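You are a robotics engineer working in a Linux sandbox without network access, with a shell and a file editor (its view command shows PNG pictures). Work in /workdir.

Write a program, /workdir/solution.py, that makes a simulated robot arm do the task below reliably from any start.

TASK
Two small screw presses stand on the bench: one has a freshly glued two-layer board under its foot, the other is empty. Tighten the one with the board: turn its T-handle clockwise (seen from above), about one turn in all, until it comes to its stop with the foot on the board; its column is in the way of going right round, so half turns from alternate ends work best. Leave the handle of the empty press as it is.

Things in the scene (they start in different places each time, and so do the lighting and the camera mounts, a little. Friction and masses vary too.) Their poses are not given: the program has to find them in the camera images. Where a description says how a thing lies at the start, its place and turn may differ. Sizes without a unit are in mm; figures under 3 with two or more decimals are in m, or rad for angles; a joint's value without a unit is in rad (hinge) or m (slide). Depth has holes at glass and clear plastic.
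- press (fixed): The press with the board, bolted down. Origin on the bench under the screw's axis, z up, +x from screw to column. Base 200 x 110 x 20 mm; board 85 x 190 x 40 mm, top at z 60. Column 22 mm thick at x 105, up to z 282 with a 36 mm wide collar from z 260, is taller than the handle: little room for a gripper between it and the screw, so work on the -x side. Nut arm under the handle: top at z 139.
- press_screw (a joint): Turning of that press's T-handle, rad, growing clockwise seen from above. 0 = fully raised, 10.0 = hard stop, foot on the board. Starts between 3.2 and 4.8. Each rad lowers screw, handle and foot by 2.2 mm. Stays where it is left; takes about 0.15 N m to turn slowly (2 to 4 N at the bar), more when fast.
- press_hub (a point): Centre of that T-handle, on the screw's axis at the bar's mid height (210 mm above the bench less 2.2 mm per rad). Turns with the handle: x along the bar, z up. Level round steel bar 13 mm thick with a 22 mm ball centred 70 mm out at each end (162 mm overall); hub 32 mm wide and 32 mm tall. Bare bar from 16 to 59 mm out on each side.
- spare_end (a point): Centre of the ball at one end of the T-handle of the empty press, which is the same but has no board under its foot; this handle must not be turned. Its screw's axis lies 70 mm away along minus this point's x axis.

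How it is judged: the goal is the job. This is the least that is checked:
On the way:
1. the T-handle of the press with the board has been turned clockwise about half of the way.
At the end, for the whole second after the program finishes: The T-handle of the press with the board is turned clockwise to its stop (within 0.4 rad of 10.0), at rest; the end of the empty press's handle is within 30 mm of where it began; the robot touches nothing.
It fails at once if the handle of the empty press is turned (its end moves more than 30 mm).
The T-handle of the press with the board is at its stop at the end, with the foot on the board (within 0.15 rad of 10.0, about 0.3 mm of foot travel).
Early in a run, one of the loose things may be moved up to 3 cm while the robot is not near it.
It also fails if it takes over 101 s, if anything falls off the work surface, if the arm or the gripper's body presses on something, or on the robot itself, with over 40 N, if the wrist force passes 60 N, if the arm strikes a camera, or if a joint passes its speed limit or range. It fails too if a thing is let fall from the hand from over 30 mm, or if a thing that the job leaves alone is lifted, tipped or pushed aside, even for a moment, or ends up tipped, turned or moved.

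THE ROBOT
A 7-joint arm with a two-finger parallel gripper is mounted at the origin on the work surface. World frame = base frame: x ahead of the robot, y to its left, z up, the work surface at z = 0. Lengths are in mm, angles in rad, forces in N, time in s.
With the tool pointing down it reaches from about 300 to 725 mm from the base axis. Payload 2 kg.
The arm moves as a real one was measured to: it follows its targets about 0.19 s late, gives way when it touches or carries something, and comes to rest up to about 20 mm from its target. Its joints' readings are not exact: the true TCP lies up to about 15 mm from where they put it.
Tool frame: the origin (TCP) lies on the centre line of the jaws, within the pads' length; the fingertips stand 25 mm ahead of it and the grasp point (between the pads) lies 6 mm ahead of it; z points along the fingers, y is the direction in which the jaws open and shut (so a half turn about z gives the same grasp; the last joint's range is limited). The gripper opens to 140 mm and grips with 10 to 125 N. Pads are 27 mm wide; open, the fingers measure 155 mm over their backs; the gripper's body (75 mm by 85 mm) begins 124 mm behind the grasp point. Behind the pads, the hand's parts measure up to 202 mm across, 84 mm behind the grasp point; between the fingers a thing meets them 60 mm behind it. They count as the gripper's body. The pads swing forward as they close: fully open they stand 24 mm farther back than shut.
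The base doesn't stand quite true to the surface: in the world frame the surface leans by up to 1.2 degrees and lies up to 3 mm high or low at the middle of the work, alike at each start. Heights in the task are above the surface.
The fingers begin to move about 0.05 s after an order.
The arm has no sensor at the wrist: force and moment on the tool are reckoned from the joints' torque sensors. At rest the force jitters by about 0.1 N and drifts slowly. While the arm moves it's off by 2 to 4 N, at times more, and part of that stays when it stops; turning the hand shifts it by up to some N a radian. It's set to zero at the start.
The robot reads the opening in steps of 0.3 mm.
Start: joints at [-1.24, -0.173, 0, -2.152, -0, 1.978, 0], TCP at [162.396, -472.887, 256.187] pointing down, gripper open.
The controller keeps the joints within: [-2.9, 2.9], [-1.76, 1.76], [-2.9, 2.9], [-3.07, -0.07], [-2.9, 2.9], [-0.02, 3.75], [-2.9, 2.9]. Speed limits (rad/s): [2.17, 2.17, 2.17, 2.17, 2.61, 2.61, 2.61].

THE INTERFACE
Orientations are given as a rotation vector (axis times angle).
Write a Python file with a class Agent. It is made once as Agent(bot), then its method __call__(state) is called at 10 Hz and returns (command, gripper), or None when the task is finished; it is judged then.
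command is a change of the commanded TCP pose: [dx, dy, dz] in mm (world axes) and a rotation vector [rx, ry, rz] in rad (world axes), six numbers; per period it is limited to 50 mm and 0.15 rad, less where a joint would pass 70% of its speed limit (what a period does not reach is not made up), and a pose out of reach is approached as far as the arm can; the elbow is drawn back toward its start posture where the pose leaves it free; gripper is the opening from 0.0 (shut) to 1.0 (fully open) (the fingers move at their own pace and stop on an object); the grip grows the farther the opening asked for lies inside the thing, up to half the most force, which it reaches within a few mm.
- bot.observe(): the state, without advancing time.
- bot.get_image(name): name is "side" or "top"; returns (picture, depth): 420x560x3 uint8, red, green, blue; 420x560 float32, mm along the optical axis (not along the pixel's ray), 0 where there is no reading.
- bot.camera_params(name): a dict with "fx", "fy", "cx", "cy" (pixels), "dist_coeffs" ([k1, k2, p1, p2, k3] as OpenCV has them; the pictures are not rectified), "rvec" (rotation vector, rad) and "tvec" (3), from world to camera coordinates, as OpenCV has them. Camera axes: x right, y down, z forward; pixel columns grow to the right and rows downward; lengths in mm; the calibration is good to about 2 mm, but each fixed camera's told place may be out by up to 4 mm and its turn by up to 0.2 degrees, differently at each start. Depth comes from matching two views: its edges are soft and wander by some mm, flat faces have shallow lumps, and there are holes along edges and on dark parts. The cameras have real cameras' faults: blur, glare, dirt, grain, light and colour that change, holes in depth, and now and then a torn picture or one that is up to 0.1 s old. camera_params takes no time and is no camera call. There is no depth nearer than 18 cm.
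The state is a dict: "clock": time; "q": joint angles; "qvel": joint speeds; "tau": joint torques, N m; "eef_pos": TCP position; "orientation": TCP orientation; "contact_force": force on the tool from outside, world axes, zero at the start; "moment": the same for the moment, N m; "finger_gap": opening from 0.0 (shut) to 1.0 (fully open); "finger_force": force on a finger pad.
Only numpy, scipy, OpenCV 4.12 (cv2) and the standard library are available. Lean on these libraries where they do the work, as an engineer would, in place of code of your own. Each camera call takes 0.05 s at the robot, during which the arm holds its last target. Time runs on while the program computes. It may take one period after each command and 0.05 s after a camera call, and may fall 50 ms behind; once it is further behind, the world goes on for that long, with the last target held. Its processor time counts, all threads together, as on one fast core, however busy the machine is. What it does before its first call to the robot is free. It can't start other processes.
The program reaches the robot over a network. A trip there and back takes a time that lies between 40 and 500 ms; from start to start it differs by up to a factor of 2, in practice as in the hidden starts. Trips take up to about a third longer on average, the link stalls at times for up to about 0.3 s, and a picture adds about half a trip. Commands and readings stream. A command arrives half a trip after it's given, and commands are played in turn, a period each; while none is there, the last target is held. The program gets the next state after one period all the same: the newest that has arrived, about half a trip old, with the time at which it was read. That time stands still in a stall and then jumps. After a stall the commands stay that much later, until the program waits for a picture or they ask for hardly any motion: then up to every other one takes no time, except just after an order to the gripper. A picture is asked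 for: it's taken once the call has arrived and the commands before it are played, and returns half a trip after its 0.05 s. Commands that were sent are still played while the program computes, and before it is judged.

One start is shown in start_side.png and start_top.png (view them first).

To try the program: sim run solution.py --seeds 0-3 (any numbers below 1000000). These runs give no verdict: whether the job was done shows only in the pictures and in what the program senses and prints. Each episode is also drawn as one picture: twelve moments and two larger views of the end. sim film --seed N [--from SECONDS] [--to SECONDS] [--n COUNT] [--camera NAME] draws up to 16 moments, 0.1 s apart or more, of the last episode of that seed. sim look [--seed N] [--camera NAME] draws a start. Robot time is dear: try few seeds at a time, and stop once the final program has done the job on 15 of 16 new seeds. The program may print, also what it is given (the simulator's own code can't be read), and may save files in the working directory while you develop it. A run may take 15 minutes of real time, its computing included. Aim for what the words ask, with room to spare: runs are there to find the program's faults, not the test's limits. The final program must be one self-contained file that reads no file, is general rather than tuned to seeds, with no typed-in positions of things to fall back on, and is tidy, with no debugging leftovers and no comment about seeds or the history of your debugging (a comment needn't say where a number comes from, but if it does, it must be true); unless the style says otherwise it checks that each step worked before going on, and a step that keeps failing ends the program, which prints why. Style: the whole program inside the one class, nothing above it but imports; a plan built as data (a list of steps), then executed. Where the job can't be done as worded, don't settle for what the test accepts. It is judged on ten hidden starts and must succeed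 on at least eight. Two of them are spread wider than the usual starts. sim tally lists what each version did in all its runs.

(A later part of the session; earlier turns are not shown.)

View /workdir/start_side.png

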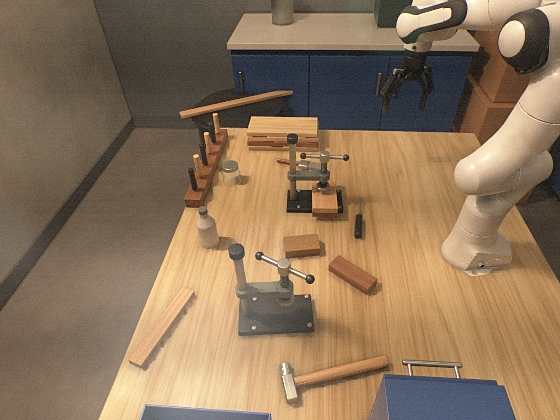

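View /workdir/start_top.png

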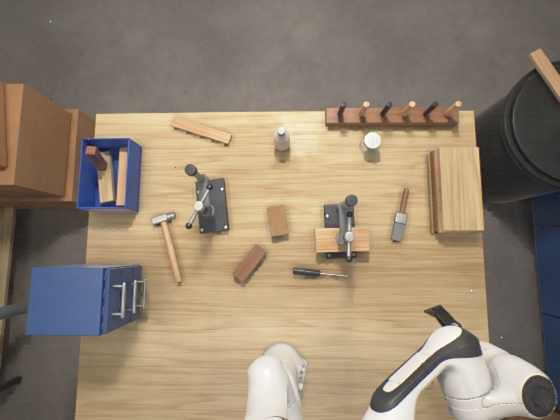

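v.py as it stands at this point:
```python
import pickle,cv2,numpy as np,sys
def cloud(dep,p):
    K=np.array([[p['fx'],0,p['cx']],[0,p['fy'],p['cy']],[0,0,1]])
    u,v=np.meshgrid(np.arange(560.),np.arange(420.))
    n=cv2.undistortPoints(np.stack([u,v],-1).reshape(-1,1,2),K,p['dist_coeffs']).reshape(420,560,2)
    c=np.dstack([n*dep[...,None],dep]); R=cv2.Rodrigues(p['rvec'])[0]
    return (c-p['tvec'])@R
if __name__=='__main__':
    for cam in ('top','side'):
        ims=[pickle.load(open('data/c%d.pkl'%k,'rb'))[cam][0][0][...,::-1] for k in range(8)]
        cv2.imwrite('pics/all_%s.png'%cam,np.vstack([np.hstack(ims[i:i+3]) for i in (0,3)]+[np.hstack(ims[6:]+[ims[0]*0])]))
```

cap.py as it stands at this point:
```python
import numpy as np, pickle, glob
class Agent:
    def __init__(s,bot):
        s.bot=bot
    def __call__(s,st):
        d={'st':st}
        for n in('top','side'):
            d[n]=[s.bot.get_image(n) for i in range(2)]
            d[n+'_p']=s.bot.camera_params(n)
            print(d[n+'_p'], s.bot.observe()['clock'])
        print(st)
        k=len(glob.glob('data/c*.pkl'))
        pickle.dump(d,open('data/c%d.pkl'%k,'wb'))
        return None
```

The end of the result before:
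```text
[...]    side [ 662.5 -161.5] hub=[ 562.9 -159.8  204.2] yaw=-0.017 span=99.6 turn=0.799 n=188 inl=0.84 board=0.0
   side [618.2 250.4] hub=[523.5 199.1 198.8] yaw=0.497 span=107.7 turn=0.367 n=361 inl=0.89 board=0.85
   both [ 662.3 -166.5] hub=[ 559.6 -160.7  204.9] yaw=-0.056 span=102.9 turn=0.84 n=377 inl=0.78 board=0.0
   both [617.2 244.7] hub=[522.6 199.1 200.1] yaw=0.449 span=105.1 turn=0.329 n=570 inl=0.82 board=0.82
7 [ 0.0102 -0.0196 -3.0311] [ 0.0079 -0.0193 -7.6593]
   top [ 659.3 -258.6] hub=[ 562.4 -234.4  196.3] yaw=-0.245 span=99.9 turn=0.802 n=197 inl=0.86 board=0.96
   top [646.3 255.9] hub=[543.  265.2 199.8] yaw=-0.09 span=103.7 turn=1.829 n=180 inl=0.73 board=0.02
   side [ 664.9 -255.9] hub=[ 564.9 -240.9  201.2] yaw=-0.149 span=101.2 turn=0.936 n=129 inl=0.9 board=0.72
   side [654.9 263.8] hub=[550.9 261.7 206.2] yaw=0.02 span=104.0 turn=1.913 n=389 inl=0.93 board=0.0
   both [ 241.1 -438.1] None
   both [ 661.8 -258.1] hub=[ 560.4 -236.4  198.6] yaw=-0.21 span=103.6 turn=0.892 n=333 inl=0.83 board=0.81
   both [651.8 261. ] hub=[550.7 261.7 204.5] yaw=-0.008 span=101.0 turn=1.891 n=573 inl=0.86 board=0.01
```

```bash
cd /workdir; cat per.py > ex1.py; cat >> ex1.py <<'E'

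    def __call__(s, st):
        s.st=st
        if not hasattr(s,'g'):
            s.g=s.run(); s.log=[]; s.pics=[]
            s.cmd=st['eef_pos'].copy(); s.rot=Rotation.from_rotvec(st['orientation']); s.tag=''
        r=next(s.g,None)
        s.log.append((s.tag,s.cmd.copy(),st))
        if r is None:
            import pickle,glob
            pickle.dump((s.log,s.pics,s.press),open('data/e%d.pkl'%len(glob.glob('data/e*.pkl')),'wb'))
        return r
    def to(s,p,R=None):
        d=p-s.cmd; s.cmd=p.copy(); w=np.zeros(3)
        if R is not None: w=(R*s.rot.inv()).as_rotvec(); s.rot=R
        return np.r_[d,w],0.0
    def line(s,p,T,R=None):
        a=s.cmd.copy(); R0=s.rot; n=int(T*10)
        for i in range(1,n+1):
            u=(1-np.cos(np.pi*i/n))/2
            yield s.to(a+(p-a)*u,None if R is None else Rotation.from_rotvec((R*R0.inv()).as_rotvec()*u)*R0)
    def wait(s,T):
        for i in range(int(T*10)): yield s.to(s.cmd)
    def snap(s):
        s.pics.append({'st':s.st,**{n:[s.bot.get_image(n)] for n in('top','side')},**{n+'_p':s.bot.camera_params(n) for n in('top','side')}})
    def run(s):
        P=s.cloud('top'); s.bench=s.fit_bench(P); P=s.level(P)
        ps=[s.fit_press(P,c) for c in s.find_columns(P)]
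        s.press=p=max([p for p in ps if p],key=lambda p:p['board']); print(p)
        hub=p['hub'].copy(); hub[2]+=hub[:2]@s.bench[:2]+s.bench[2]; yaw=p['yaw']
        at=lambda phi,r,dz: hub+[r*np.cos(yaw-phi),r*np.sin(yaw-phi),dz]
        R=Rotation.from_rotvec([0,0,yaw])*Rotation.from_rotvec([np.pi,0,0])
        s.tag='up'; yield from s.line(np.array([330,-380,370.]),1.5)
        s.tag='over'; yield from s.line(at(np.pi,55,160),3,R); yield from s.wait(1)
        s.tag='hover'; yield from s.line(at(np.pi,55,80),1.5); yield from s.wait(1.5); s.snap()
        s.tag='side'; yield from s.line(at(np.pi/2,55,80),1.5); yield from s.wait(1.5); s.snap()
        s.tag='arc'
        for phi in np.arange(np.pi/2,1.5*np.pi,0.06): yield s.to(at(phi,55,80))
        yield from s.wait(1.5); s.snap()
        s.tag='out'; yield from s.line(at(np.pi,140,80),1.5); yield from s.line(at(np.pi,140,0),1.5); yield from s.wait(1.5); s.snap()
E
sim run ex1.py --seeds 1-2; cat > l1.py <<'E'
import pickle,numpy as np,sys
from scipy.spatial.transform import Rotation as Ro
np.set_printoptions(precision=1,suppress=True,linewidth=200)
log,pics,p=pickle.load(open(sys.argv[1],'rb'))
for t,c,s in log[::3]:
    R=Ro.from_rotvec(s['orientation']).as_matrix()
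    print(t,round(s['clock'],2),c,s['eef_pos']-c,s['contact_force'],R[:2,2]*57.3,round(np.arctan2(R[1,0],R[0,0]),3),round(s['finger_gap'],3),round(s['finger_force'],1))
E
python3 l1.py data/e0.pkl; ls pics
```

```text
seed 1: ran (30.12 s)
  peaks (forces smoothed over 0.04 s; joint_speed as a share of its limit): {'wrist_N': 0.98, 'joint_speed': 0.33}
  printed:
    {'hub': array([ 585.3, -189. ,  200.6]), 'yaw': np.float64(0.898), 'span': np.float64(106.3), 'turn': np.float64(0.167), 'n': 166, 'inl': np.float64(0.84), 'board': np.float64(0.95)}
seed 2: ran (29.65 s, 0.08 s of it while the program computed)
  peaks (forces smoothed over 0.04 s; joint_speed as a share of its limit): {'wrist_N': 1.03, 'joint_speed': 0.23}
  printed:
    {'hub': array([501.2, 195.6, 197.8]), 'yaw': np.float64(-0.094), 'span': np.float64(96.0), 'turn': np.float64(1.104), 'n': 190, 'inl': np.float64(0.77), 'board': np.float64(0.9)}
seed 1 drawn, picture: /workdir/pics/film_10_1.png
seed 2 drawn, picture: /workdir/pics/film_10_2.png
2 run
up 0.0 [ 164.2 -471.8  255.4] [-1.8 -1.  -1.3] [0. 0. 0.] [-0.1  0.2] -1.24 0.999 0.0
up 0.71 [ 190.1 -457.4  273.3] [-27.7 -15.4 -19.2] [-0.1  0.  -0.1] [-0.1  0.2] -1.24 0.999 0.0
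up 1.02 [ 237.4 -431.2  306. ] [-75.  -41.5 -51.9] [-0.7  0.5  0.2] [-0.1  0.2] -1.24 0.736 0.0
up 1.34 [ 288.1 -403.2  341. ] [-110.6  -65.   -82.5] [-0.3 -0.8 -0.8] [-0.2 -0. ] -1.228 0.17 0.0
up 1.63 [ 322.8 -384.   365. ] [-104.2  -63.4  -78.7] [-0.4  0.7 -0.2] [-0.6 -0.4] -1.223 0.0 0.0
over 1.9 [ 330.6 -379.6  370. ] [-65.2 -40.9 -49.9] [ 1.9 -0.2 -0.4] [-0.6 -0.8] -1.221 0.0 0.0
over 2.22 [ 339.6 -373.6  369.5] [-31.  -19.3 -15.6] [1.2 0.9 0.9] [-0.4 -1.2] -1.222 0.0 0.0
over 2.51 [ 358.4 -361.   368.5] [-32.8 -21.9  -1. ] [-1.   2.  -0.9] [-0.3 -1.3] -1.222 0.0 0.0
over 2.84 [ 385.3 -343.   367.1] [-51.6 -36.2  -1.3] [-0.1  0.5  0.7] [-0.3 -1. ] -1.194 0.0 0.0
over 3.13 [ 417.5 -321.4  365.4] [-68.  -46.2  -0.1] [0.7 1.9 0.6] [-0.3 -0.9] -1.057 0.0 0.0
over 3.43 [ 452.1 -298.3  363.6] [-78.7 -51.8   0.7] [2.3 1.4 0.5] [-0.2 -0.8] -0.828 0.0 0.0
over 3.74 [ 485.5 -275.9  361.8] [-81.6 -52.2   0.9] [ 1.7  3.4 -0.4] [ 0.  -0.5] -0.528 0.0 0.0
over 4.03 [ 514.5 -256.5  360.3] [-80.7 -50.7   0.9] [-0.6  3.  -1.2] [ 0.2 -0.3] -0.237 0.0 0.0
over 4.34 [ 536.2 -241.9  359.1] [-65.4 -39.3   0.1] [-0.1  6.  -1.3] [0.6 0.1] 0.109 0.0 0.0
over 4.62 [ 548.6 -233.6  358.5] [-46.8 -26.9  -1. ] [1.7 5.1 0.2] [1.  0.5] 0.393 0.0 0.0
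over 4.92 [ 551.  -232.   358.4] [-23.7 -11.9  -2.4] [-0.   5.9 -0.8] [1.1 0.6] 0.638 0.0 0.0
over 5.23 [ 551.  -232.   358.4] [-6.2 -0.7 -3.3] [-0.6  8.9  0.2] [1.  0.7] 0.806 0.0 0.0
over 5.53 [ 551.  -232.   358.4] [ 1.5  4.  -3.6] [-0.2  7.3  0.5] [1.  0.8] 0.872 0.0 0.0
over 5.83 [ 551.  -232.   358.4] [ 1.8  2.8 -3.2] [-1.   6.3  0.4] [0.9 0.7] 0.88 0.0 0.0
hover 6.13 [ 551.  -232.   350.7] [1.7 2.4 4.6] [-2.   7.   0.1] [0.9 0.6] 0.881 0.0 0.0
hover 6.42 [ 551.  -232.   330.7] [ 1.6  2.1 24.5] [-3.1  7.4  0.1] [0.8 0.5] 0.881 0.0 0.0
hover 6.73 [ 551. -232.  306.] [ 1.6  1.7 47.9] [-0.7  7.   0.3] [0.7 0.5] 0.881 0.0 0.0
hover 7.03 [ 551. -232.  286.] [ 0.3  1.9 56.1] [-0.5  6.3 -0.9] [-0.2  0.8] 0.881 0.0 0.0
hover 7.31 [ 551.  -232.   278.4] [ 0.9  1.5 41.6] [-1.3  7.2  1.8] [-0.4  0.9] 0.881 0.0 0.0
hover 7.62 [ 551.  -232.   278.4] [ 0.6  1.4 16.5] [ 1.1  5.8 -0.6] [-0.5  0.9] 0.881 0.0 0.0
hover 7.92 [ 551.  -232.   278.4] [-0.3  1.4  2.5] [-1.   5.7  0. ] [-0.6  0.8] 0.881 0.0 0.0
hover 8.21 [ 551.  -232.   278.4] [-0.3  1.2  0.4] [0.4 7.3 1.8] [-0.6  0.7] 0.882 0.0 0.0
hover 8.54 [ 551.  -232.   278.4] [-0.3  1.   0.4] [-0.6  7.   1.6] [-0.6  0.7] 0.882 0.0 0.0
hover 8.82 [ 551.  -232.   278.4] [-0.3  0.8  0.4] [-0.9  7.2  1.7] [-0.6  0.7] 0.882 0.0 0.0
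side 10.45 [ 558.4 -231.2  278.4] [-7.8 -0.3  0.3] [-1.   7.   1.5] [-0.6  0.6] 0.882 0.0 0.0
side 10.75 [ 577.7 -229.   278.4] [-27.2  -2.5   0.3] [-0.9  6.9  1.5] [-0.6  0.6] 0.882 0.0 0.0
side 11.05 [ 601.6 -226.3  278.4] [-50.1  -4.3   0.3] [0.3 7.5 0.4] [-0.6  0.5] 0.884 0.0 0.0
side 11.35 [ 620.9 -224.1  278.4] [-59.6  -2.8  -0.9] [-0.   7.  -1.2] [-0.3  0.5] 0.896 0.0 0.0
side 11.64 [ 628.3 -223.3  278.4] [-42.3  -2.3  -1.7] [-0.6  6.4  1. ] [0.5 0.3] 0.91 0.0 0.0
side 11.93 [ 628.3 -223.3  278.4] [-19.2   0.1  -2.9] [-0.1  6.   0.2] [0.9 0.4] 0.912 0.0 0.0
side 12.19 [ 628.3 -223.3  278.4] [-5.   1.8 -3.2] [-0.7  7.8 -0.1] [0.9 0.6] 0.912 0.0 0.0
side 12.56 [ 628.3 -223.3  278.4] [ 0.   0.8 -3.1] [-1.1  7.   2. ] [0.8 0.6] 0.911 0.0 0.0
side 12.83 [ 628.3 -223.3  278.4] [ 0.   0.4 -2.5] [-1.7  7.7  1.4] [0.8 0.5] 0.911 0.0 0.0
side 13.11 [ 628.3 -223.3  278.4] [-0.   0.3 -2.5] [-1.3  7.4  1.2] [0.8 0.5] 0.911 0.0 0.0
arc 14.82 [ 623.9 -228.2  278.4] [ 4.2  4.7 -2.6] [-0.5  8.3  0.2] [0.7 0.3] 0.91 0.0 0.0
arc 15.12 [ 616.3 -234.5  278.4] [11.9 10.9 -2.6] [-0.5  8.2  0.3] [0.7 0.3] 0.91 0.0 0.0
arc 15.42 [ 607.6 -239.3  278.4] [19.7 13.4 -2.6] [0.2 7.2 0.7] [0.7 0.3] 0.907 0.0 0.0
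arc 15.66 [ 598.3 -242.4  278.4] [26.7 10.4 -2.7] [-0.8  7.2 -0.7] [0.6 0.1] 0.897 0.0 0.0
arc 16.02 [ 588.5 -243.9  278.4] [32.8  4.2 -3.4] [-1.4  6.8  1.9] [ 0.5 -0.1] 0.886 0.0 0.0
arc 16.3 [ 578.6 -243.6  278.4] [34.2 -0.4 -4. ] [ 0.   7.7 -0.2] [ 0.1 -0. ] 0.884 0.0 0.0
arc 16.61 [ 568.9 -241.5  278.4] [31.8 -4.2 -2.9] [-0.3  7.6  0.4] [-0.4  0.1] 0.884 0.0 0.0
arc 16.93 [ 559.8 -237.7  278.4] [28.4 -7.5 -2.4] [-0.2  6.9 -0.2] [-0.9  0.2] 0.884 0.0 0.0
arc 17.21 [ 551.5 -232.4  278.4] [ 27.3 -11.4  -2.3] [-0.2  8.4 -0.5] [-0.9  0.2] 0.884 0.0 0.0
arc 17.52 [ 544.3 -225.6  278.4] [ 24.9 -14.8  -2.2] [ 0.4  5.8 -0.2] [-1.   0.3] 0.884 0.0 0.0
arc 17.82 [ 538.4 -217.7  278.4] [ 21.5 -18.9  -2.2] [0.3 7.1 0.5] [-1.   0.3] 0.884 0.0 0.0
arc 18.12 [ 534.  -208.8  278.4] [ 16.7 -23.8  -2.1] [0.4 4.8 1. ] [-1.   0.3] 0.885 0.0 0.0
arc 18.42 [ 531.3 -199.3  278.4] [ 12.6 -26.8  -2.1] [-0.9  6.9 -0.2] [-1.   0.3] 0.89 0.0 0.0
arc 18.73 [ 530.3 -189.5  278.4] [  8.3 -28.   -2. ] [ 0.4  4.6 -0.9] [-1.1  0.3] 0.9 0.0 0.0
arc 19.02 [ 531.1 -179.6  278.4] [  3.8 -29.2  -2. ] [-0.8  5.7 -0.2] [-1.1  0.3] 0.91 0.0 0.0
arc 19.32 [ 533.7 -170.1  278.4] [ -0.7 -28.8  -2. ] [ 0.1  7.4 -0. ] [-1.1  0.3] 0.912 0.0 0.0
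arc 19.6 [ 537.9 -161.1  278.4] [ -5.1 -28.2  -2. ] [-0.7  6.6  0.6] [-1.1  0.3] 0.912 0.0 0.0
arc 19.92 [ 541.6 -155.7  278.4] [ -7.1 -23.3  -2. ] [-0.2  6.3  0.7] [-1.   0.3] 0.912 0.0 0.0
arc 20.2 [ 541.6 -155.7  278.4] [ -4.2 -14.4  -2. ] [-1.1  6.7  1. ] [-1.   0.2] 0.912 0.0 0.0
arc 20.52 [ 541.6 -155.7  278.4] [-0.9 -5.2 -1.9] [-0.4  6.6  1.2] [-0.9  0.2] 0.912 0.0 0.0
arc 20.77 [ 541.6 -155.7  278.4] [-0.4 -3.8 -1.9] [-0.4  4.2  1.7] [-0.9  0.2] 0.912 0.0 0.0
arc 21.12 [ 541.6 -155.7  278.4] [-0.4 -3.8 -1.9] [-0.2  3.7  1.5] [-0.9  0.2] 0.912 0.0 0.0
out 21.42 [ 541.1 -157.2  278.4] [ 0.2 -2.  -1.9] [-0.3  4.6  1.6] [-0.9  0.2] 0.913 0.0 0.0
out 23.03 [ 534.4 -179.3  278.4] [ 7.1 20.7 -1.9] [-0.6  5.8  1.4] [-0.9  0.2] 0.913 0.0 0.0
out 23.34 [ 522.1 -219.6  278.4] [19.2 60.6 -1.9] [-1.1  6.4  1.1] [-0.9  0.2] 0.912 0.0 0.0
out 23.62 [ 508.9 -262.8  278.4] [29.  92.7 -1.9] [-0.2  6.7  0.1] [-0.9  0.2] 0.893 0.0 0.0
out 23.91 [ 499.9 -292.3  278.4] [27.2 90.5 -1.8] [ 0.   8.6 -0.6] [-0.9  0.2] 0.884 0.0 0.0
out 24.23 [ 498.1 -298.5  277.5] [10.3 51.3 -0.7] [-1.   7.   0.2] [-0.8  0.1] 0.882 0.0 0.0
out 24.48 [ 498.1 -298.5  265.1] [-1.9 20.4 11.8] [ 1.1  8.1 -0.2] [-0.7  0. ] 0.882 0.0 0.0
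out 24.82 [ 498.1 -298.5  242.5] [-6.3  2.1 33.5] [-0.6  7.1 -0.1] [-0.7 -0.1] 0.883 0.0 0.0
out 25.13 [ 498.1 -298.5  218.4] [-4.8  0.9 53. ] [0.2 7.4 1.1] [-0.8 -0. ] 0.884 0.0 0.0
out 25.39 [ 498.1 -298.5  201.8] [-1.9 -0.9 54.4] [-1.2  5.7  1.5] [-0.9 -0.1] 0.884 0.0 0.0
out 25.73 [ 498.1 -298.5  198.4] [-1.7 -1.3 28.8] [0.  5.2 1.5] [-1. -0.] 0.885 0.0 0.0
out 26.02 [ 498.1 -298.5  198.4] [-2.  -1.1  9.1] [ 0.1  5.3 -0.9] [-1. -0.] 0.885 0.0 0.0
out 26.33 [ 498.1 -298.5  198.4] [-2.3 -0.9  0.8] [ 1.4  6.7 -0. ] [-1. -0.] 0.885 0.0 0.0
out 26.6 [ 498.1 -298.5  198.4] [-2.  -1.   0.8] [ 0.5  6.2 -0.2] [-1. -0.] 0.885 0.0 0.0
out 26.8 [ 498.1 -298.5  198.4] [-2.  -0.9  0.8] [0.4 5.6 0.3] [-0.9  0. ] 0.885 0.0 0.0
out 27.23 [ 498.1 -298.5  198.4] [-1.9 -0.8  0.8] [ 0.4  5.4 -0.4] [-0.9  0. ] 0.885 0.0 0.0
all_side.png
all_top.png
film_10_1.png
film_10_2.png
z.png
```

```bash
cd /workdir; cat > v3.py <<'E'
from v import *
from scipy.spatial.transform import Rotation as Ro
rows=[]
for f in sys.argv[1:]:
  log,pics,p=pickle.load(open(f,'rb'))
  r1=[];r2=[];r3=[]
  for d in pics[:4]:
    st=d['st'];R=Ro.from_rotvec(st['orientation']).as_matrix();tip=st['eef_pos']+25*R[:,2]
    c=d['side_p'];K=np.array([[c['fx'],0,c['cx']],[0,c['fy'],c['cy']],[0,0,1]])
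    uv=cv2.projectPoints(tip[None],c['rvec'],c['tvec'],K,c['dist_coeffs'])[0].ravel()
    im,dep=d['side'][0];P=cloud(dep,c)
    z=cv2.applyColorMap(np.clip((P[...,2]-100)/300*255,0,255).astype(np.uint8),cv2.COLORMAP_TURBO); z[dep==0]=0
    x,y=int(uv[0])-45,int(uv[1])-55
    for a,r in((im[...,::-1],r1),(z,r2)):
        b=cv2.resize(a[y:y+90,x:x+90],None,fx=4,fy=4,interpolation=cv2.INTER_NEAREST); cv2.circle(b,(int((uv[0]-x+.5)*4),int((uv[1]-y+.5)*4)),3,(255,0,255),-1); r.append(b)
    r3.append(cv2.resize(d['top'][0][0][60:360,130:430,::-1],(360,360)))
  rows+=[np.hstack(r1+r3[:1]),np.hstack(r2+r3[2:3])]
cv2.imwrite('pics/z.png',np.vstack(rows))
E
python3 v3.py data/e0.pkl data/e1.pkl
```

View /workdir/pics/z.png

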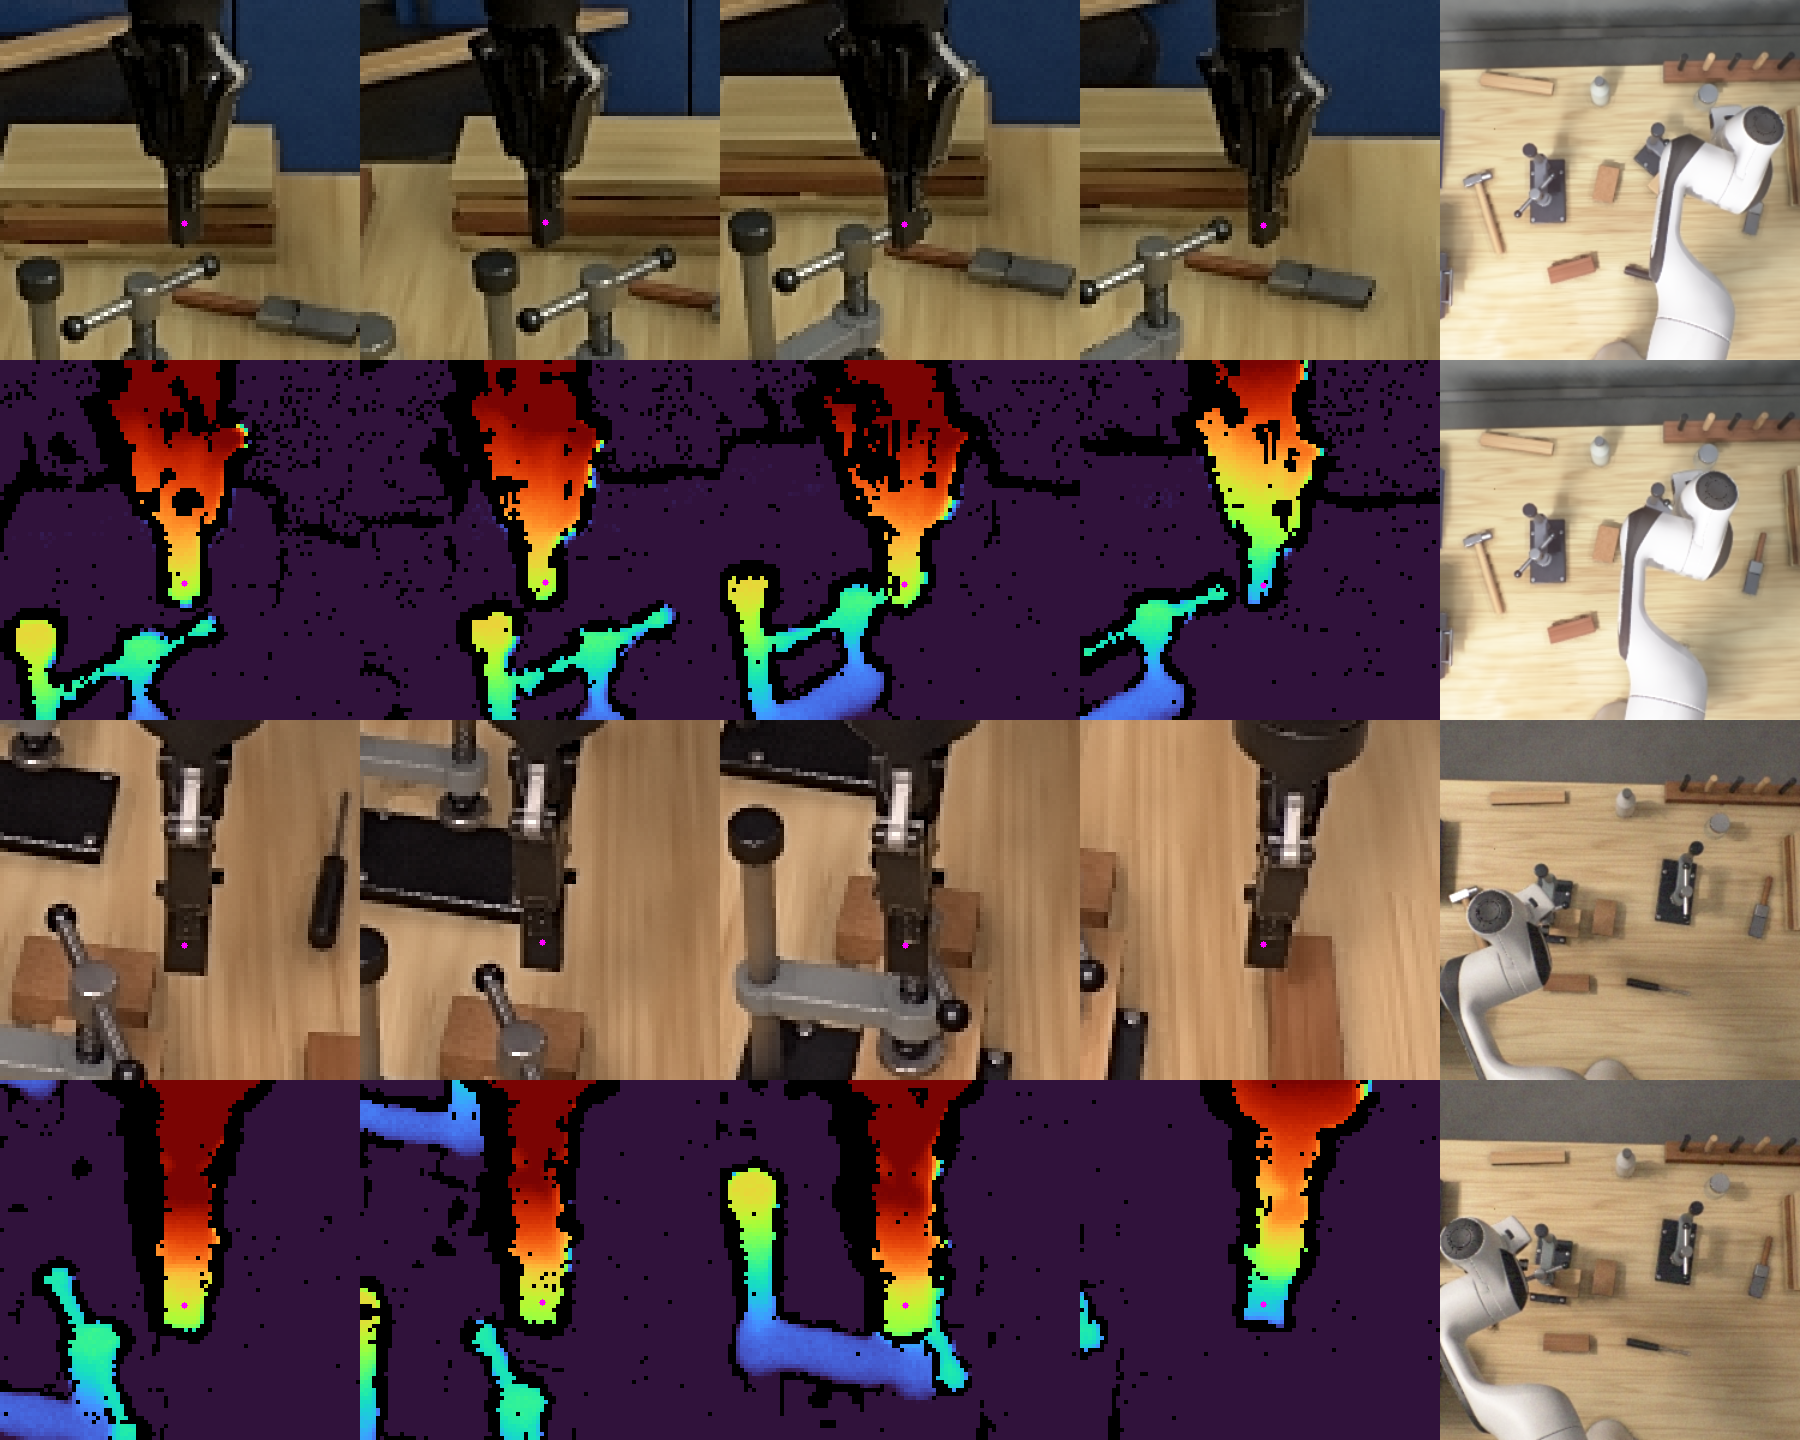

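```bash
cd /workdir; cat > t2.py <<'E'
from v import *
from scipy.spatial.transform import Rotation as Ro
np.set_printoptions(precision=1,suppress=True,linewidth=200)
for f in sys.argv[1:]:
  log,pics,p=pickle.load(open(f,'rb'))
  for d in pics[:4]:
    st=d['st'];R=Ro.from_rotvec(st['orientation']).as_matrix();tip=st['eef_pos']+25*R[:,2]
    P=cloud(d['side'][0][1],d['side_p']).reshape(-1,3)-tip
    print(f,tip)
    for z in range(-25,70,10):
        m=P[(np.hypot(P[:,0],P[:,1])<38)&(P[:,2]>z)&(P[:,2]<z+10)]
        if len(m):
            L=m@R; print('   ',z,len(m),np.median(m,0),'tool',np.percentile(L[:,0],[5,95]),np.percentile(L[:,1],[5,95]))
E
python3 t2.py data/e0.pkl data/e1.pkl
```

```text
data/e0.pkl [ 550.4 -231.   253.7]
    -25 4 [  2.8 -10.8 -18.9] tool [-17.3   3.4] [ 1.6 18.7]
    -15 6 [ 0.5  4.2 -8.1] tool [-5.4 11.1] [-8.6 11. ]
    -5 8 [-3.4 16.7  0.6] tool [-0.4 18.2] [-15.2  -7.1]
    5 19 [ 1.  19.4 10.1] tool [-1.9 21.2] [-16.6  -6.5]
    15 16 [-2.4 21.3 20.3] tool [-0.5 21.5] [-19.2  -6.5]
    25 21 [-5.7 21.5 29.9] tool [-9.  24.4] [-19.9  -5.3]
    35 23 [-0.  24.1 40.3] tool [ 8.3 24.4] [-22.   -7.8]
    45 20 [ 0.1 22.2 50.3] tool [ 4.9 23.8] [-19.9  -2.9]
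    55 27 [ 2.9 20.4 60.6] tool [ 4.6 24. ] [-21.1   6.4]
    65 37 [ 2.9 20.  69.5] tool [-10.4  20.7] [-29.8   8.7]
data/e0.pkl [ 628.6 -222.9  250.8]
    -25 2 [  3.9 -10.4 -20.9] tool [-11.1  -1.1] [ 6.5 12.1]
    -15 3 [-2.8  1.  -8.6] tool [-5.6 10.6] [-2.9 -1.7]
    -5 6 [-3.1 15.6  3. ] tool [-0.9 19.5] [-14.3  -8.2]
    5 17 [-2.4 21.7 11. ] tool [-1.3 25.3] [-15.7  -4.7]
    15 15 [ 0.1 24.5 20.5] tool [-1.1 25.8] [-16.9  -0.6]
    25 18 [-0.9 24.3 31.7] tool [-2.4 25.6] [-19.  -5.]
    35 19 [-1.1 20.5 40.3] tool [-4.6 24.9] [-14.5  -6.5]
    45 17 [ 1.4 20.4 52.1] tool [-0.8 23. ] [-17.7   3.4]
    55 20 [-1.3 21.9 61.3] tool [-8.2 23.7] [-27.2  -1.3]
    65 36 [-0.2 23.8 70.9] tool [ 4.5 24.3] [-35.2  16.4]
data/e0.pkl [ 540.8 -159.1  251.5]
    -25 3 [ -6.8  -8.5 -20.1] tool [-33.   -8.7] [-0.6 11.5]
    -15 8 [ -8.5  -4.8 -10. ] tool [-34.1  11.1] [-8.7 11. ]
    -5 12 [-3.1 13.3 -0.5] tool [-9.4 18.2] [-14.7   2.7]
    5 16 [-1.9 19.7 10.4] tool [-8.1 19.4] [-16.3  -4.4]
    15 15 [-4.9 18.1 21. ] tool [-7. 19.] [-16.4  -4.6]
    25 20 [ 2.4 19.3 29.2] tool [ 8.  23.4] [-16.5  -5.8]
    35 20 [-2.2 20.2 40.5] tool [-1.8 22.4] [-18.3  -7.4]
    45 21 [-2.5 19.7 50.4] tool [ 5.3 21.2] [-20.2  -5. ]
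    55 22 [-2.9 21.4 60.2] tool [-6.9 20.2] [-25.5  -1. ]
    65 41 [ 0.2 18.9 70.8] tool [-2.2 18.8] [-33.6  13.8]
data/e0.pkl [ 495.8 -299.3  174.1]
    -25 3 [  7.9  -2.3 -19.3] tool [-0.2  5.8] [ 5.1 14.9]
    -15 3 [-2.8 -0.9 -9.3] tool [-12.5  11.1] [-0.9  4.5]
    -5 8 [ 5.9 13.4  1.4] tool [-10.7  22. ] [-10.4   1.8]
    5 11 [ 4.2 18.9 10.7] tool [-10.7  22.8] [-13.3   0.2]
    15 8 [ 0.8 22.  19.6] tool [-7.6 21.9] [-15.7  -4.9]
    25 17 [ 0.8 21.6 28.1] tool [-9.2 24.5] [-16.8  -4.8]
    35 12 [ 0.9 24.9 40.2] tool [ 5.  24.1] [-18.7  -7.4]
    45 12 [ 4.3 27.2 50.9] tool [14.4 28.1] [-23.5  -7.6]
    55 14 [ 1.  31.7 60.6] tool [17.4 28.9] [-28.9 -11. ]
    65 33 [ 4.5 24.1 70.4] tool [ 8.1 25.1] [-32.2  18.7]
data/e1.pkl [443.5 201.3 251.1]
    -25 4 [-11.1  -6.4 -18.5] tool [-11.2   3.2] [-0.5 13.9]
    -15 9 [ -4.3   5.6 -10.3] tool [-10.8   7.4] [-8.7 10.8]
    -5 11 [ 1.3 14.1  0.7] tool [-10.8   8.7] [-16.4   3. ]
    5 24 [ 0.6 15.6  9. ] tool [-10.4   7.7] [-17.6  -6.5]
    15 26 [ 3.7 17.1 20.8] tool [-10.1  10.5] [-19.3 -12.3]
    25 29 [ 1.1 18.3 30.6] tool [-11.6  11. ] [-21.6 -12.2]
    35 22 [ 1.7 19.1 39.9] tool [-12.    8.8] [-21.6 -16.5]
    45 14 [-0.2 21.2 47.8] tool [-12.7   9.7] [-22.7  -7.6]
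    55 16 [ 2.9 25.8 56.5] tool [-16.9   9.3] [-32.2  -0. ]
    65 18 [ 1.3 32.6 69. ] tool [-13.8  16.5] [-37.6 -23.7]
data/e1.pkl [489.  143.7 247.1]
    -15 4 [ 0.8  8.6 -9.7] tool [-7.5  5.8] [-11.7  -3.9]
    -5 17 [ 2.2 15.1  1.4] tool [-9.7  9.2] [-16.8  -6.1]
    5 28 [ 2.6 14.2 10. ] tool [-10.2  10.7] [-18.   -7.5]
    15 24 [ 1.7 14.4 18.9] tool [-10.8  10.8] [-16.6  -8.3]
    25 24 [ 1.9 16.1 29.8] tool [-11.8  11.4] [-19.1  -1.2]
    35 19 [ 1.1 18.1 38.7] tool [-11.    8.8] [-20.1 -15.7]
    45 17 [-3.7 20.9 49.2] tool [-13.1   6.5] [-25.1   6.2]
    55 15 [-3.5 27.5 60.2] tool [-13.1   5.1] [-33.7  -2. ]
    65 16 [-3.4 31.4 70.1] tool [-12.5  15.5] [-37.8 -15.9]
data/e1.pkl [503.9 251.2 246.4]
    -25 5 [-15.   -2.1 -19.3] tool [-14.9  -5.3] [-5.1 21.7]
    -15 16 [ -6.9  10.2 -10.2] tool [-14.8   7.8] [-14.2  19.9]
    -5 28 [-1. 16.  1.] tool [-14.2   6.9] [-19.4   2.1]
    5 37 [-0.9 15.9 10. ] tool [-13.8   9.3] [-18.6  -0.1]
    15 26 [-0.5 16.4 19.4] tool [-13.    7.7] [-18.4 -10.6]
    25 24 [-1.7 17.3 29.6] tool [-12.5   7.7] [-22.4 -10.2]
    35 19 [-4.9 20.4 39.7] tool [-15.2   5.3] [-24.7 -11.8]
    45 10 [-3.8 25.3 49.4] tool [-14.7   3.2] [-27.9  20.3]
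    55 10 [-3.8 30.4 59.9] tool [-15.8   9.3] [-35.    8.9]
    65 15 [-5.  31.3 68.4] tool [-16.1  15.7] [-38.1  -8. ]
data/e1.pkl [360.6 205.5 170.7]
    -25 5 [  1.4  -2.3 -18.5] tool [-11.    8.1] [0.6 6.9]
    -15 8 [ -6.2  -0.5 -10.6] tool [-13.3   4.4] [-4.2  5.3]
    -5 17 [-1.3  7.8  0.4] tool [-12.9  10.8] [-10.1   3.8]
    5 18 [ 0.3 10.5 10.3] tool [-8.9  9.5] [-12.9  -6.1]
    15 19 [ 1.8 11.8 20. ] tool [-12.9  10.3] [-13.4  -1.4]
    25 17 [ 2.9 13.6 29. ] tool [-9.1  9.5] [-15.7 -10.5]
    35 15 [ 3.5 16.4 39.2] tool [-8.5 10.7] [-19.2 -13.7]
    45 7 [ 3.6 19.5 46.5] tool [-10.2  14.6] [-22.9  -0.2]
    55 15 [ 7.4 25.9 59.2] tool [-10.8  16.9] [-29.5 -10.6]
    65 23 [ 8.6 31.3 70.2] tool [-11.   12.9] [-34.3 -14.6]
```

```bash
cd /workdir; cat > solution.py <<'E'
import cv2
import numpy as np
from scipy import ndimage
from scipy.optimize import least_squares
from scipy.spatial.transform import Rotation


class Agent:
    """Tightens the screw press that has a board under its foot.

    The shut fingers serve as a peg. It is lowered behind one end of the T-handle and pushes
    it round the side away from the column, then takes the other end, until the stop is felt.

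    Lengths are in mm. An "angle" runs clockwise about the screw from the direction of the
    column; the handle's ends lie at the angles `screw` and `screw - pi`.
    """

    # The press.
    COLUMN_X = 105.0
    COLUMN_TOP = 282.0
    BOARD_TOP = 60.0
    BAR_RAISED = 210.0
    PITCH = 2.2
    SCREW_START = 4.0       # middle of the range in which the screw starts
    SCREW_STOP = 10.0

    # The peg.
    TIP_AHEAD = 25.0        # fingertips ahead of the TCP
    PEG_HALF = 8.0          # from the peg's visible face to its centre line
    PEG_RADIUS = 52.0       # from the screw's axis, while pushing
    PEG_DEPTH = 24.0        # fingertips below the bar, while pushing
    HOVER = 45.0            # fingertips above the raised bar, between strokes
    LEAD = 0.4              # angle by which the bar runs ahead of the peg's centre
    ENTRY_GAP = 0.95        # angle behind the bar at which the peg is lowered
    STROKE_END = 5.2        # angle at which a stroke leaves the end it pushed

    # Pace, forces and checks.
    PERIOD = 0.1
    SWEEP_RATE = 0.65       # rad/s
    CREEP_RATE = 0.14       # rad/s
    CREEP_ZONE = 0.4        # angle before the expected stop at which creeping begins
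    BUMP_FORCE = 14.0
    STOP_FORCE = 12.0
    ANGLE_TOLERANCE = 0.35
    TRIES = 3
    LAST_RETRY = 78.0       # s; a later retry would overrun the time allowed

    def __init__(self, bot):
        self.bot = bot
        self.rays = {}              # per camera, each pixel's ray at unit depth
        self.bench = None           # (a, b, c) of the bench's plane z = a x + b y + c
        self.axis = None            # world x, y of the screw
        self.yaw = None             # world heading from the screw to the column
        self.screw = None           # the screw's turn as last seen
        self.trim = np.zeros(3)     # commanded less true position of the hand
        self.state = None
        self.target = None          # commanded TCP position
        self.attitude = None        # commanded TCP orientation
        self.plan = [
            ("find the press with the board", self.survey, ()),
            ("bring the hand to the press", self.approach, ()),
            ("locate the fingers", self.calibrate, ()),
            ("push the near end round", self.stroke, (0,)),
            ("push the other end half a turn", self.stroke, (1,)),
            ("push the handle to its stop", self.seat, (2,)),
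        ]
        self.commands = self.execute()

    def __call__(self, state):
        self.state = state
        if self.target is None:
            self.target = np.array(state["eef_pos"], float)
            self.attitude = Rotation.from_rotvec(state["orientation"])
        return next(self.commands, None)

    def execute(self):
        """Runs the plan. A step yields commands and returns what went wrong, or None."""
        for name, step, arguments in self.plan:
            for attempt in range(1, self.TRIES + 1):
                fault = yield from step(*arguments)
                if fault is None:
                    break
                print(f"Try {attempt} to {name} failed: {fault}.")
                if attempt == self.TRIES or self.state["clock"] > self.LAST_RETRY:
                    print(f"Giving up: could not {name}.")
                    return
        print("The handle is at its stop.")

    # ------------------------------------------------------------------ steps

    def survey(self):
        yield from self.hold(0.1)
        points = np.vstack([self.cloud("top"), self.cloud("side")])
        self.bench = self.fit_bench(points)
        points = self.above_bench(points)
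        presses = [self.fit_press(points, column) for column in self.find_columns(points)]
        loaded = [press for press in presses if press and self.has_board(points, *press[:2])]
        if len(loaded) != 1:
            return f"{len(loaded)} presses with a board were seen"
        self.axis, self.yaw, angle = loaded[0]
        self.screw = self.nearest_half_turn(angle, self.SCREW_START)
        print(f"Press at {self.axis.round()}, heading {self.yaw:.2f}, screw at {self.screw:.2f}.")
        return None

    def approach(self):
        """Swings over at a height that clears the columns; the jaws end up across the press."""
        park = self.park_position()
        height = self.place(np.pi, 0.0, self.COLUMN_TOP + 60.0)[2]
        yield from self.move(np.r_[self.target[:2], height], 110.0)

        def polar(point):
            return np.array([np.hypot(*point[:2]), np.arctan2(point[1], point[0])])

        start, end = polar(self.target), polar(park)
        heading = self.nearest_half_turn(self.yaw, end[1])
        first = self.attitude
        turn = (Rotation.from_euler("xz", [np.pi, heading]) * first.inv()).as_rotvec()
        duration = max(1.0, abs(end[1] - start[1]) / 0.55, np.linalg.norm(turn) / 0.7)
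        for share in self.eased(duration):
            reach, bearing = start + share * (end - start)
            position = np.array([reach * np.cos(bearing), reach * np.sin(bearing), height])
            yield self.command(position, Rotation.from_rotvec(share * turn) * first)
        yield from self.move(park, 90.0)
        return None if (yield from self.settle()) else "the arm did not come to rest there"

    def calibrate(self):
        """Finds the true fingers in the side view, as the joints' readings are not exact."""
        yield from self.hold(0.1)
        points = self.cloud("side")
        tcp = np.array(self.bot.observe()["eef_pos"])
        points = points[np.abs(points[:, 2] - tcp[2]) < 15.0, :2]
        face = tcp[:2]
        for gate in (42.0, 25.0):
            fingers = points[np.linalg.norm(points - face, axis=1) < gate]
            if len(fingers) < 12:
                return "they do not show in the side view"
            face = fingers.mean(axis=0)
        camera = self.bot.camera_params("side")
        eye = -Rotation.from_rotvec(camera["rvec"]).inv().apply(camera["tvec"])
        sight = face - eye[:2]
        centre = face + self.PEG_HALF * sight / np.linalg.norm(sight)
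        if np.linalg.norm(centre - tcp[:2]) > 25.0:
            return "what was seen lies too far from the TCP"
        self.trim = self.target - np.r_[centre, tcp[2]]
        return None

    def stroke(self, half_turns):
        """Pushes the end at the angle `screw - half_turns * pi` on to STROKE_END."""
        wound = half_turns * np.pi
        goal = wound + self.STROKE_END
        if self.screw > goal - self.ANGLE_TOLERANCE:
            return None
        fault = yield from self.enter(wound)
        if fault:
            return fault
        angle, blocked = yield from self.sweep(
            wound, self.entry_angle(wound), self.STROKE_END - self.LEAD, self.SWEEP_RATE,
            self.force(), self.BUMP_FORCE)
        yield from self.leave(wound, angle, 0.7 if blocked else 0.0)
        if not self.read_screw(wound + angle + self.LEAD):
            return "the handle could not be seen afterwards"
        if self.screw < goal - self.ANGLE_TOLERANCE:
            return f"the screw is at {self.screw:.2f}, not {goal:.2f}"
        return None

    def seat(self, half_turns):
        """Pushes on, slowly at the last, until the stop is both felt and seen."""
        wound = half_turns * np.pi
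        expected = self.SCREW_STOP - wound - self.LEAD
        fault = yield from self.enter(wound)
        if fault:
            return fault
        unloaded = self.force()
        angle, blocked = yield from self.sweep(
            wound, self.entry_angle(wound), expected - self.CREEP_ZONE, self.SWEEP_RATE,
            unloaded, self.BUMP_FORCE)
        held = False
        if not blocked:
            angle, blocked = yield from self.sweep(
                wound, angle, expected + 1.0, self.CREEP_RATE, unloaded, self.STOP_FORCE)
            # A handle that still turns would yield to the peg and the force would fade.
            yield from self.hold(1.2)
            held = self.resistance(angle, unloaded) > 0.75 * self.STOP_FORCE
        yield from self.leave(wound, angle, 0.7)
        if not self.read_screw(min(wound + angle + self.LEAD, self.SCREW_STOP)):
            return "the handle could not be seen afterwards"
        if not held:
            return f"no firm stop was felt, with the screw at {self.screw:.2f}"
        if abs(self.screw - self.SCREW_STOP) > self.ANGLE_TOLERANCE:
            return f"the peg was stopped with the screw at {self.screw:.2f}"
        return None

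    # ------------------------------------------------------------------ parts of a stroke

    def entry_angle(self, wound):
        return self.screw - wound - self.ENTRY_GAP

    def enter(self, wound):
        """Lowers the peg behind the bar; if it meets anything, parks and returns the fault."""
        angle = self.entry_angle(wound)
        above = self.place(angle, self.PEG_RADIUS, self.BAR_RAISED + self.HOVER)
        yield from self.move(above, 80.0)
        yield from self.settle()
        unloaded = self.force()

        def bumped():
            return np.linalg.norm(self.force() - unloaded) > self.BUMP_FORCE

        yield from self.move(self.peg_position(wound, angle), 45.0, bumped)
        if (yield from self.settle(bumped)):
            return None
        yield from self.move(above, 80.0)
        yield from self.park()
        self.read_screw(self.screw)
        return "the peg met something on its way down"

    def sweep(self, wound, start, end, rate, unloaded, limit):
        """Moves the peg clockwise; returns the angle reached and whether it was blocked."""
        angle, strikes = start, 0
        while angle < end and strikes < 2:
            angle = min(angle + rate * self.PERIOD, end)
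            yield self.command(self.peg_position(wound, angle))
            load = np.linalg.norm(self.force() - unloaded)
            strikes = strikes + 1 if load > limit else 0
        return angle, strikes >= 2

    def leave(self, wound, angle, back_off):
        """Takes the load off the peg, lifts it clear of the handle and parks."""
        for share in self.eased(0.8):
            yield self.command(self.peg_position(wound, angle - share * back_off))
        above = self.place(angle - back_off, self.PEG_RADIUS, self.BAR_RAISED + self.HOVER)
        yield from self.move(above, 80.0)
        yield from self.park()

    def park(self):
        yield from self.move(self.park_position(), 80.0)
        yield from self.settle()

    # ------------------------------------------------------------------ motion

    def place(self, angle, radius, height):
        """The TCP command that puts the fingertips at this place about the screw."""
        heading = self.yaw - angle
        spot = self.axis + radius * np.array([np.cos(heading), np.sin(heading)])
        return np.r_[spot, self.bench @ np.r_[spot, 1.0] + height + self.TIP_AHEAD] + self.trim

    def park_position(self):
        return self.place(np.pi, 70.0, self.BAR_RAISED + self.HOVER + 10.0)

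    def peg_position(self, wound, angle):
        bar = self.bar_height(wound + angle + self.LEAD)
        return self.place(angle, self.PEG_RADIUS, bar - self.PEG_DEPTH)

    def bar_height(self, screw):
        return self.BAR_RAISED - self.PITCH * screw

    def force(self):
        return np.array(self.state["contact_force"])

    def resistance(self, angle, unloaded):
        """The force against the peg's clockwise travel."""
        heading = self.yaw - angle
        return (self.force() - unloaded) @ [-np.sin(heading), np.cos(heading), 0.0]

    def command(self, position, attitude=None):
        attitude = self.attitude if attitude is None else attitude
        change = np.r_[position - self.target, (attitude * self.attitude.inv()).as_rotvec()]
        self.target, self.attitude = position, attitude
        return change, 0.0

    def eased(self, duration):
        """Shares of a move, one per period, that start and end gently."""
        count = int(np.ceil(duration / self.PERIOD))
        return (1.0 - np.cos(np.pi * np.arange(1, count + 1) / count)) / 2.0

    def move(self, goal, speed, abort=lambda: False):
        start = self.target
        for share in self.eased(max(0.5, np.linalg.norm(goal - start) / speed)):
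            if abort():
                return
            yield self.command(start + share * (goal - start))

    def hold(self, duration):
        for _ in range(round(duration / self.PERIOD)):
            yield self.command(self.target)

    def settle(self, abort=lambda: False):
        """Waits until the arm rests near its target; returns whether it did."""
        for _ in range(30):
            if abort():
                return False
            yield self.command(self.target)
            near = np.linalg.norm(self.state["eef_pos"] - self.target) < 25.0
            if near and np.abs(self.state["qvel"]).max() < 0.03:
                return not abort()
        return False

    # ------------------------------------------------------------------ vision

    def cloud(self, name):
        """World points of a fresh depth picture, within the arm's reach."""
        depth = self.bot.get_image(name)[1]
        camera = self.bot.camera_params(name)
        if name not in self.rays:
            matrix = np.array([[camera["fx"], 0.0, camera["cx"]],
                               [0.0, camera["fy"], camera["cy"]],
                               [0.0, 0.0, 1.0]])
            rows, columns = np.indices(depth.shape, float)
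            pixels = np.dstack([columns, rows]).reshape(-1, 1, 2)
            flat = cv2.undistortPoints(pixels, matrix, np.asarray(camera["dist_coeffs"]))
            self.rays[name] = np.c_[flat[:, 0], np.ones(len(flat))]
        seen = depth.ravel() > 0
        points = self.rays[name][seen] * depth.ravel()[seen, None]
        points = (points - camera["tvec"]) @ Rotation.from_rotvec(camera["rvec"]).as_matrix()
        reach = np.hypot(points[:, 0], points[:, 1])
        return points[(points[:, 0] > 0) & (reach > 200) & (reach < 950) & (points[:, 2] > -40)]

    @staticmethod
    def fit_bench(points):
        points = points[np.abs(points[:, 2]) < 25.0][::10]
        terms = np.c_[points[:, :2], np.ones(len(points))]
        keep = np.ones(len(points), bool)
        for limit in (12.0, 8.0, 5.0, 4.0, 4.0):
            plane = np.linalg.lstsq(terms[keep], points[keep, 2], rcond=None)[0]
            keep = np.abs(terms @ plane - points[:, 2]) < limit
        return plane

    def above_bench(self, points):
        """The same points with z as the height above the bench."""
        return np.c_[points[:, :2], points[:, 2] - points[:, :2] @ self.bench[:2] - self.bench[2]]

    def find_columns(self, points):
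        """Centres of the small blobs at the height of a column's collar."""
        collars = points[np.abs(points[:, 2] - (self.COLUMN_TOP - 8.0)) < 18.0, :2]
        if len(collars) == 0:
            return []
        cells = tuple(((collars - collars.min(axis=0)) / 8.0).astype(int).T)
        grid = np.zeros(np.max(cells, axis=1) + 1, bool)
        grid[cells] = True
        labels, count = ndimage.label(grid, np.ones((3, 3)))
        blobs = [collars[labels[cells] == label] for label in range(1, count + 1)]
        return [np.median(blob, axis=0) for blob in blobs
                if len(blob) > 40 and np.ptp(blob, axis=0).max() < 90.0]

    def fit_press(self, points, column):
        """(axis, yaw, handle's angle) of the press that has this column, or None."""
        span = np.linalg.norm(points[:, :2] - column, axis=1)
        bar = self.bar_height(self.SCREW_START)
        handle = points[(span > 24.0) & (span < 200.0) & (np.abs(points[:, 2] - bar - 3.0) < 26.0)]
        if len(handle) < 80:
            return None
        yaws = np.arange(-np.pi, np.pi, 0.05)
        axes = column - self.COLUMN_X * np.c_[np.cos(yaws), np.sin(yaws)]
        votes = [self.vote_bar(handle, axis) for axis in axes]
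        hubs = [np.sum(np.linalg.norm(handle[:, :2] - axis, axis=1) < 18.0) for axis in axes]
        best = np.argmax([count + hub for (count, _), hub in zip(votes, hubs)])
        handle = handle[np.linalg.norm(handle[:, :2] - axes[best], axis=1) < 95.0]
        post = points[(span < 35.0) & (points[:, 2] > 230.0) & (points[:, 2] < 300.0)]

        def misfit(pose):
            foot = pose[:2] + self.COLUMN_X * np.array([np.cos(pose[4]), np.sin(pose[4])])
            return np.r_[self.off_handle(handle, pose), self.off_column(post, foot)]

        fit = least_squares(misfit, np.r_[axes[best], bar, votes[best][1], yaws[best]],
                            loss="cauchy", f_scale=3.0, x_scale=[1.0, 1.0, 1.0, 0.02, 0.01])
        if np.mean(np.abs(fit.fun[:len(handle)]) < 6.0) < 0.55:
            return None
        return fit.x[:2], fit.x[4], fit.x[4] - fit.x[3]

    def has_board(self, points, axis, yaw):
        """Whether a surface lies at the board's height on both sides of the foot."""
        local = Rotation.from_euler("z", -yaw).apply(points - np.r_[axis, 0.0])
        along, across, height = np.abs(local).T
        wings = (along < 32.0) & (np.abs(across - 62.0) < 22.0) & (height < 100.0)
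        return wings.sum() > 50 and np.mean(np.abs(height[wings] - self.BOARD_TOP) < 10.0) > 0.45

    def read_screw(self, expected):
        """Updates `screw` from the side view; returns whether the handle was seen."""
        bar = self.bar_height(expected)
        for _ in range(self.TRIES):
            points = self.above_bench(self.cloud("side"))
            near = np.linalg.norm(points[:, :2] - self.axis, axis=1) < 86.0
            handle = points[near & (np.abs(points[:, 2] - bar - 3.0) < 22.0)]
            if len(handle) < 50:
                continue
            guess = np.r_[self.axis, bar, self.vote_bar(handle, self.axis)[1]]
            fit = least_squares(lambda pose: self.off_handle(handle, pose), guess,
                                loss="cauchy", f_scale=3.0, x_scale=[1.0, 1.0, 1.0, 0.02])
            centred = np.linalg.norm(fit.x[:2] - self.axis) < 15.0
            if centred and np.mean(np.abs(fit.fun) < 6.0) > 0.55:
                self.screw = self.resolve_screw(self.yaw - fit.x[3], expected)
                print(f"Screw seen at {self.screw:.2f}.")
                return True
        return False

    def resolve_screw(self, angle, expected):
        """The bar looks alike every half turn: it is either as pushed or was left behind."""
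        screw = self.nearest_half_turn(angle, expected)
        if screw > expected + 2.0 * self.ANGLE_TOLERANCE:
            screw -= np.pi
        return screw

    @staticmethod
    def vote_bar(points, axis):
        """(number of points, heading) of the best line through the axis."""
        headings = np.arange(0.0, np.pi, 0.05)
        offsets = points[:, :2] - axis
        offsets = offsets[np.linalg.norm(offsets, axis=1) < 84.0]
        counts = (np.abs(offsets @ [-np.sin(headings), np.cos(headings)]) < 10.0).sum(axis=0)
        return counts.max(), headings[counts.argmax()]

    @staticmethod
    def off_handle(points, pose):
        """Distances from the surface of a handle with the pose (x, y, z, heading)."""
        along, across, up = np.abs(Rotation.from_euler("z", -pose[3]).apply(points - pose[:3])).T
        off_line = np.hypot(across, up)
        bar = np.hypot(np.maximum(along - 70.0, 0.0), off_line) - 6.5
        ball = np.hypot(along - 70.0, off_line) - 11.0
        hub = np.maximum(np.hypot(along, across), up) - 16.0
        return np.minimum.reduce([bar, ball, hub])

    def off_column(self, points, foot):
        """Distances from the surface of a column that stands at `foot`."""
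        radius = np.linalg.norm(points[:, :2] - foot, axis=1)
        above_top = points[:, 2] - self.COLUMN_TOP
        post = np.maximum(radius - 11.0, above_top)
        collar = np.maximum(radius - 18.0, np.abs(above_top + 11.0) - 11.0)
        return np.minimum(post, collar)

    @staticmethod
    def nearest_half_turn(angle, reference):
        return angle + np.pi * np.round((reference - angle) / np.pi)
E
cat > mkdev.sh <<'E'
sed 's/^class Agent:/class Base:/' solution.py > dev.py
cat >> dev.py <<'F'

class Agent(Base):
    def __init__(s,bot):
        super().__init__(bot); s.log=[]; s.pics=[]
        class W:
            observe=staticmethod(bot.observe); camera_params=staticmethod(bot.camera_params)
            @staticmethod
            def get_image(n):
                r=bot.get_image(n); s.pics.append((n,r,bot.camera_params(n),s.state)); return r
        s.bot=W
    def __call__(s,st):
        r=super().__call__(st)
        g=s.commands; names=[]
        while g is not None and hasattr(g,'gi_code'): names.append(g.gi_code.co_name); g=g.gi_yieldfrom
        s.log.append(('/'.join(names[1:]),s.target.copy(),st))
        if r is None:
            import pickle
            f='data/r%d_%d.pkl'%tuple(s.axis.round()); print(f,'trim',s.trim.round(1))
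            pickle.dump((s.log,s.pics,dict(axis=s.axis,yaw=s.yaw,trim=s.trim,bench=s.bench)),open(f,'wb'))
        return r
F
E
sh mkdev.sh
cat > t3.py <<'E'
import pickle,numpy as np,time
from solution import Agent
class B:
    def __init__(s,d): s.d=d; s.i={'top':0,'side':0}
    def get_image(s,n): s.i[n]+=1; return s.d[n][s.i[n]%len(s.d[n])]
    def camera_params(s,n): return s.d[n+'_p']
for k in range(8):
    d=pickle.load(open('data/c%d.pkl'%k,'rb')); a=Agent(B(d))
    for j in range(2):
        a=Agent(a.bot); t=time.time();a(d['st']);a(d['st']); t=time.time()-t
    a.read_screw(a.screw); print(round(t,2))
E
python3 t3.py
```

```text
Press at [592. 196.], heading -0.40, screw at 4.70.
Press at [593. 197.], heading -0.41, screw at 4.66.
Screw seen at 4.69.
0.48
Press at [499. 195.], heading -0.10, screw at 4.23.
Press at [499. 196.], heading -0.11, screw at 4.20.
Screw seen at 4.22.
0.42
Press at [ 435. -172.], heading -0.01, screw at 3.46.
Press at [ 439. -172.], heading 0.01, screw at 3.31.
Screw seen at 3.51.
0.34
Press at [ 586. -190.], heading 0.93, screw at 3.35.
Press at [ 586. -189.], heading 0.79, screw at 3.21.
Screw seen at 3.29.
0.3
Press at [660. 202.], heading -0.09, screw at 4.05.
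Press at [660. 201.], heading -0.08, screw at 4.07.
Screw seen at 4.06.
0.32
Press at [ 506. -220.], heading -0.31, screw at 4.77.
Press at [ 503. -219.], heading -0.31, screw at 4.68.
Screw seen at 4.88.
0.39
Press at [523. 199.], heading 0.39, screw at 3.41.
Press at [523. 199.], heading 0.40, screw at 3.43.
Screw seen at 3.42.
0.31
Press at [ 562. -238.], heading -0.25, screw at 3.98.
Press at [ 560. -237.], heading -0.27, screw at 4.00.
Screw seen at 3.94.
0.34
```

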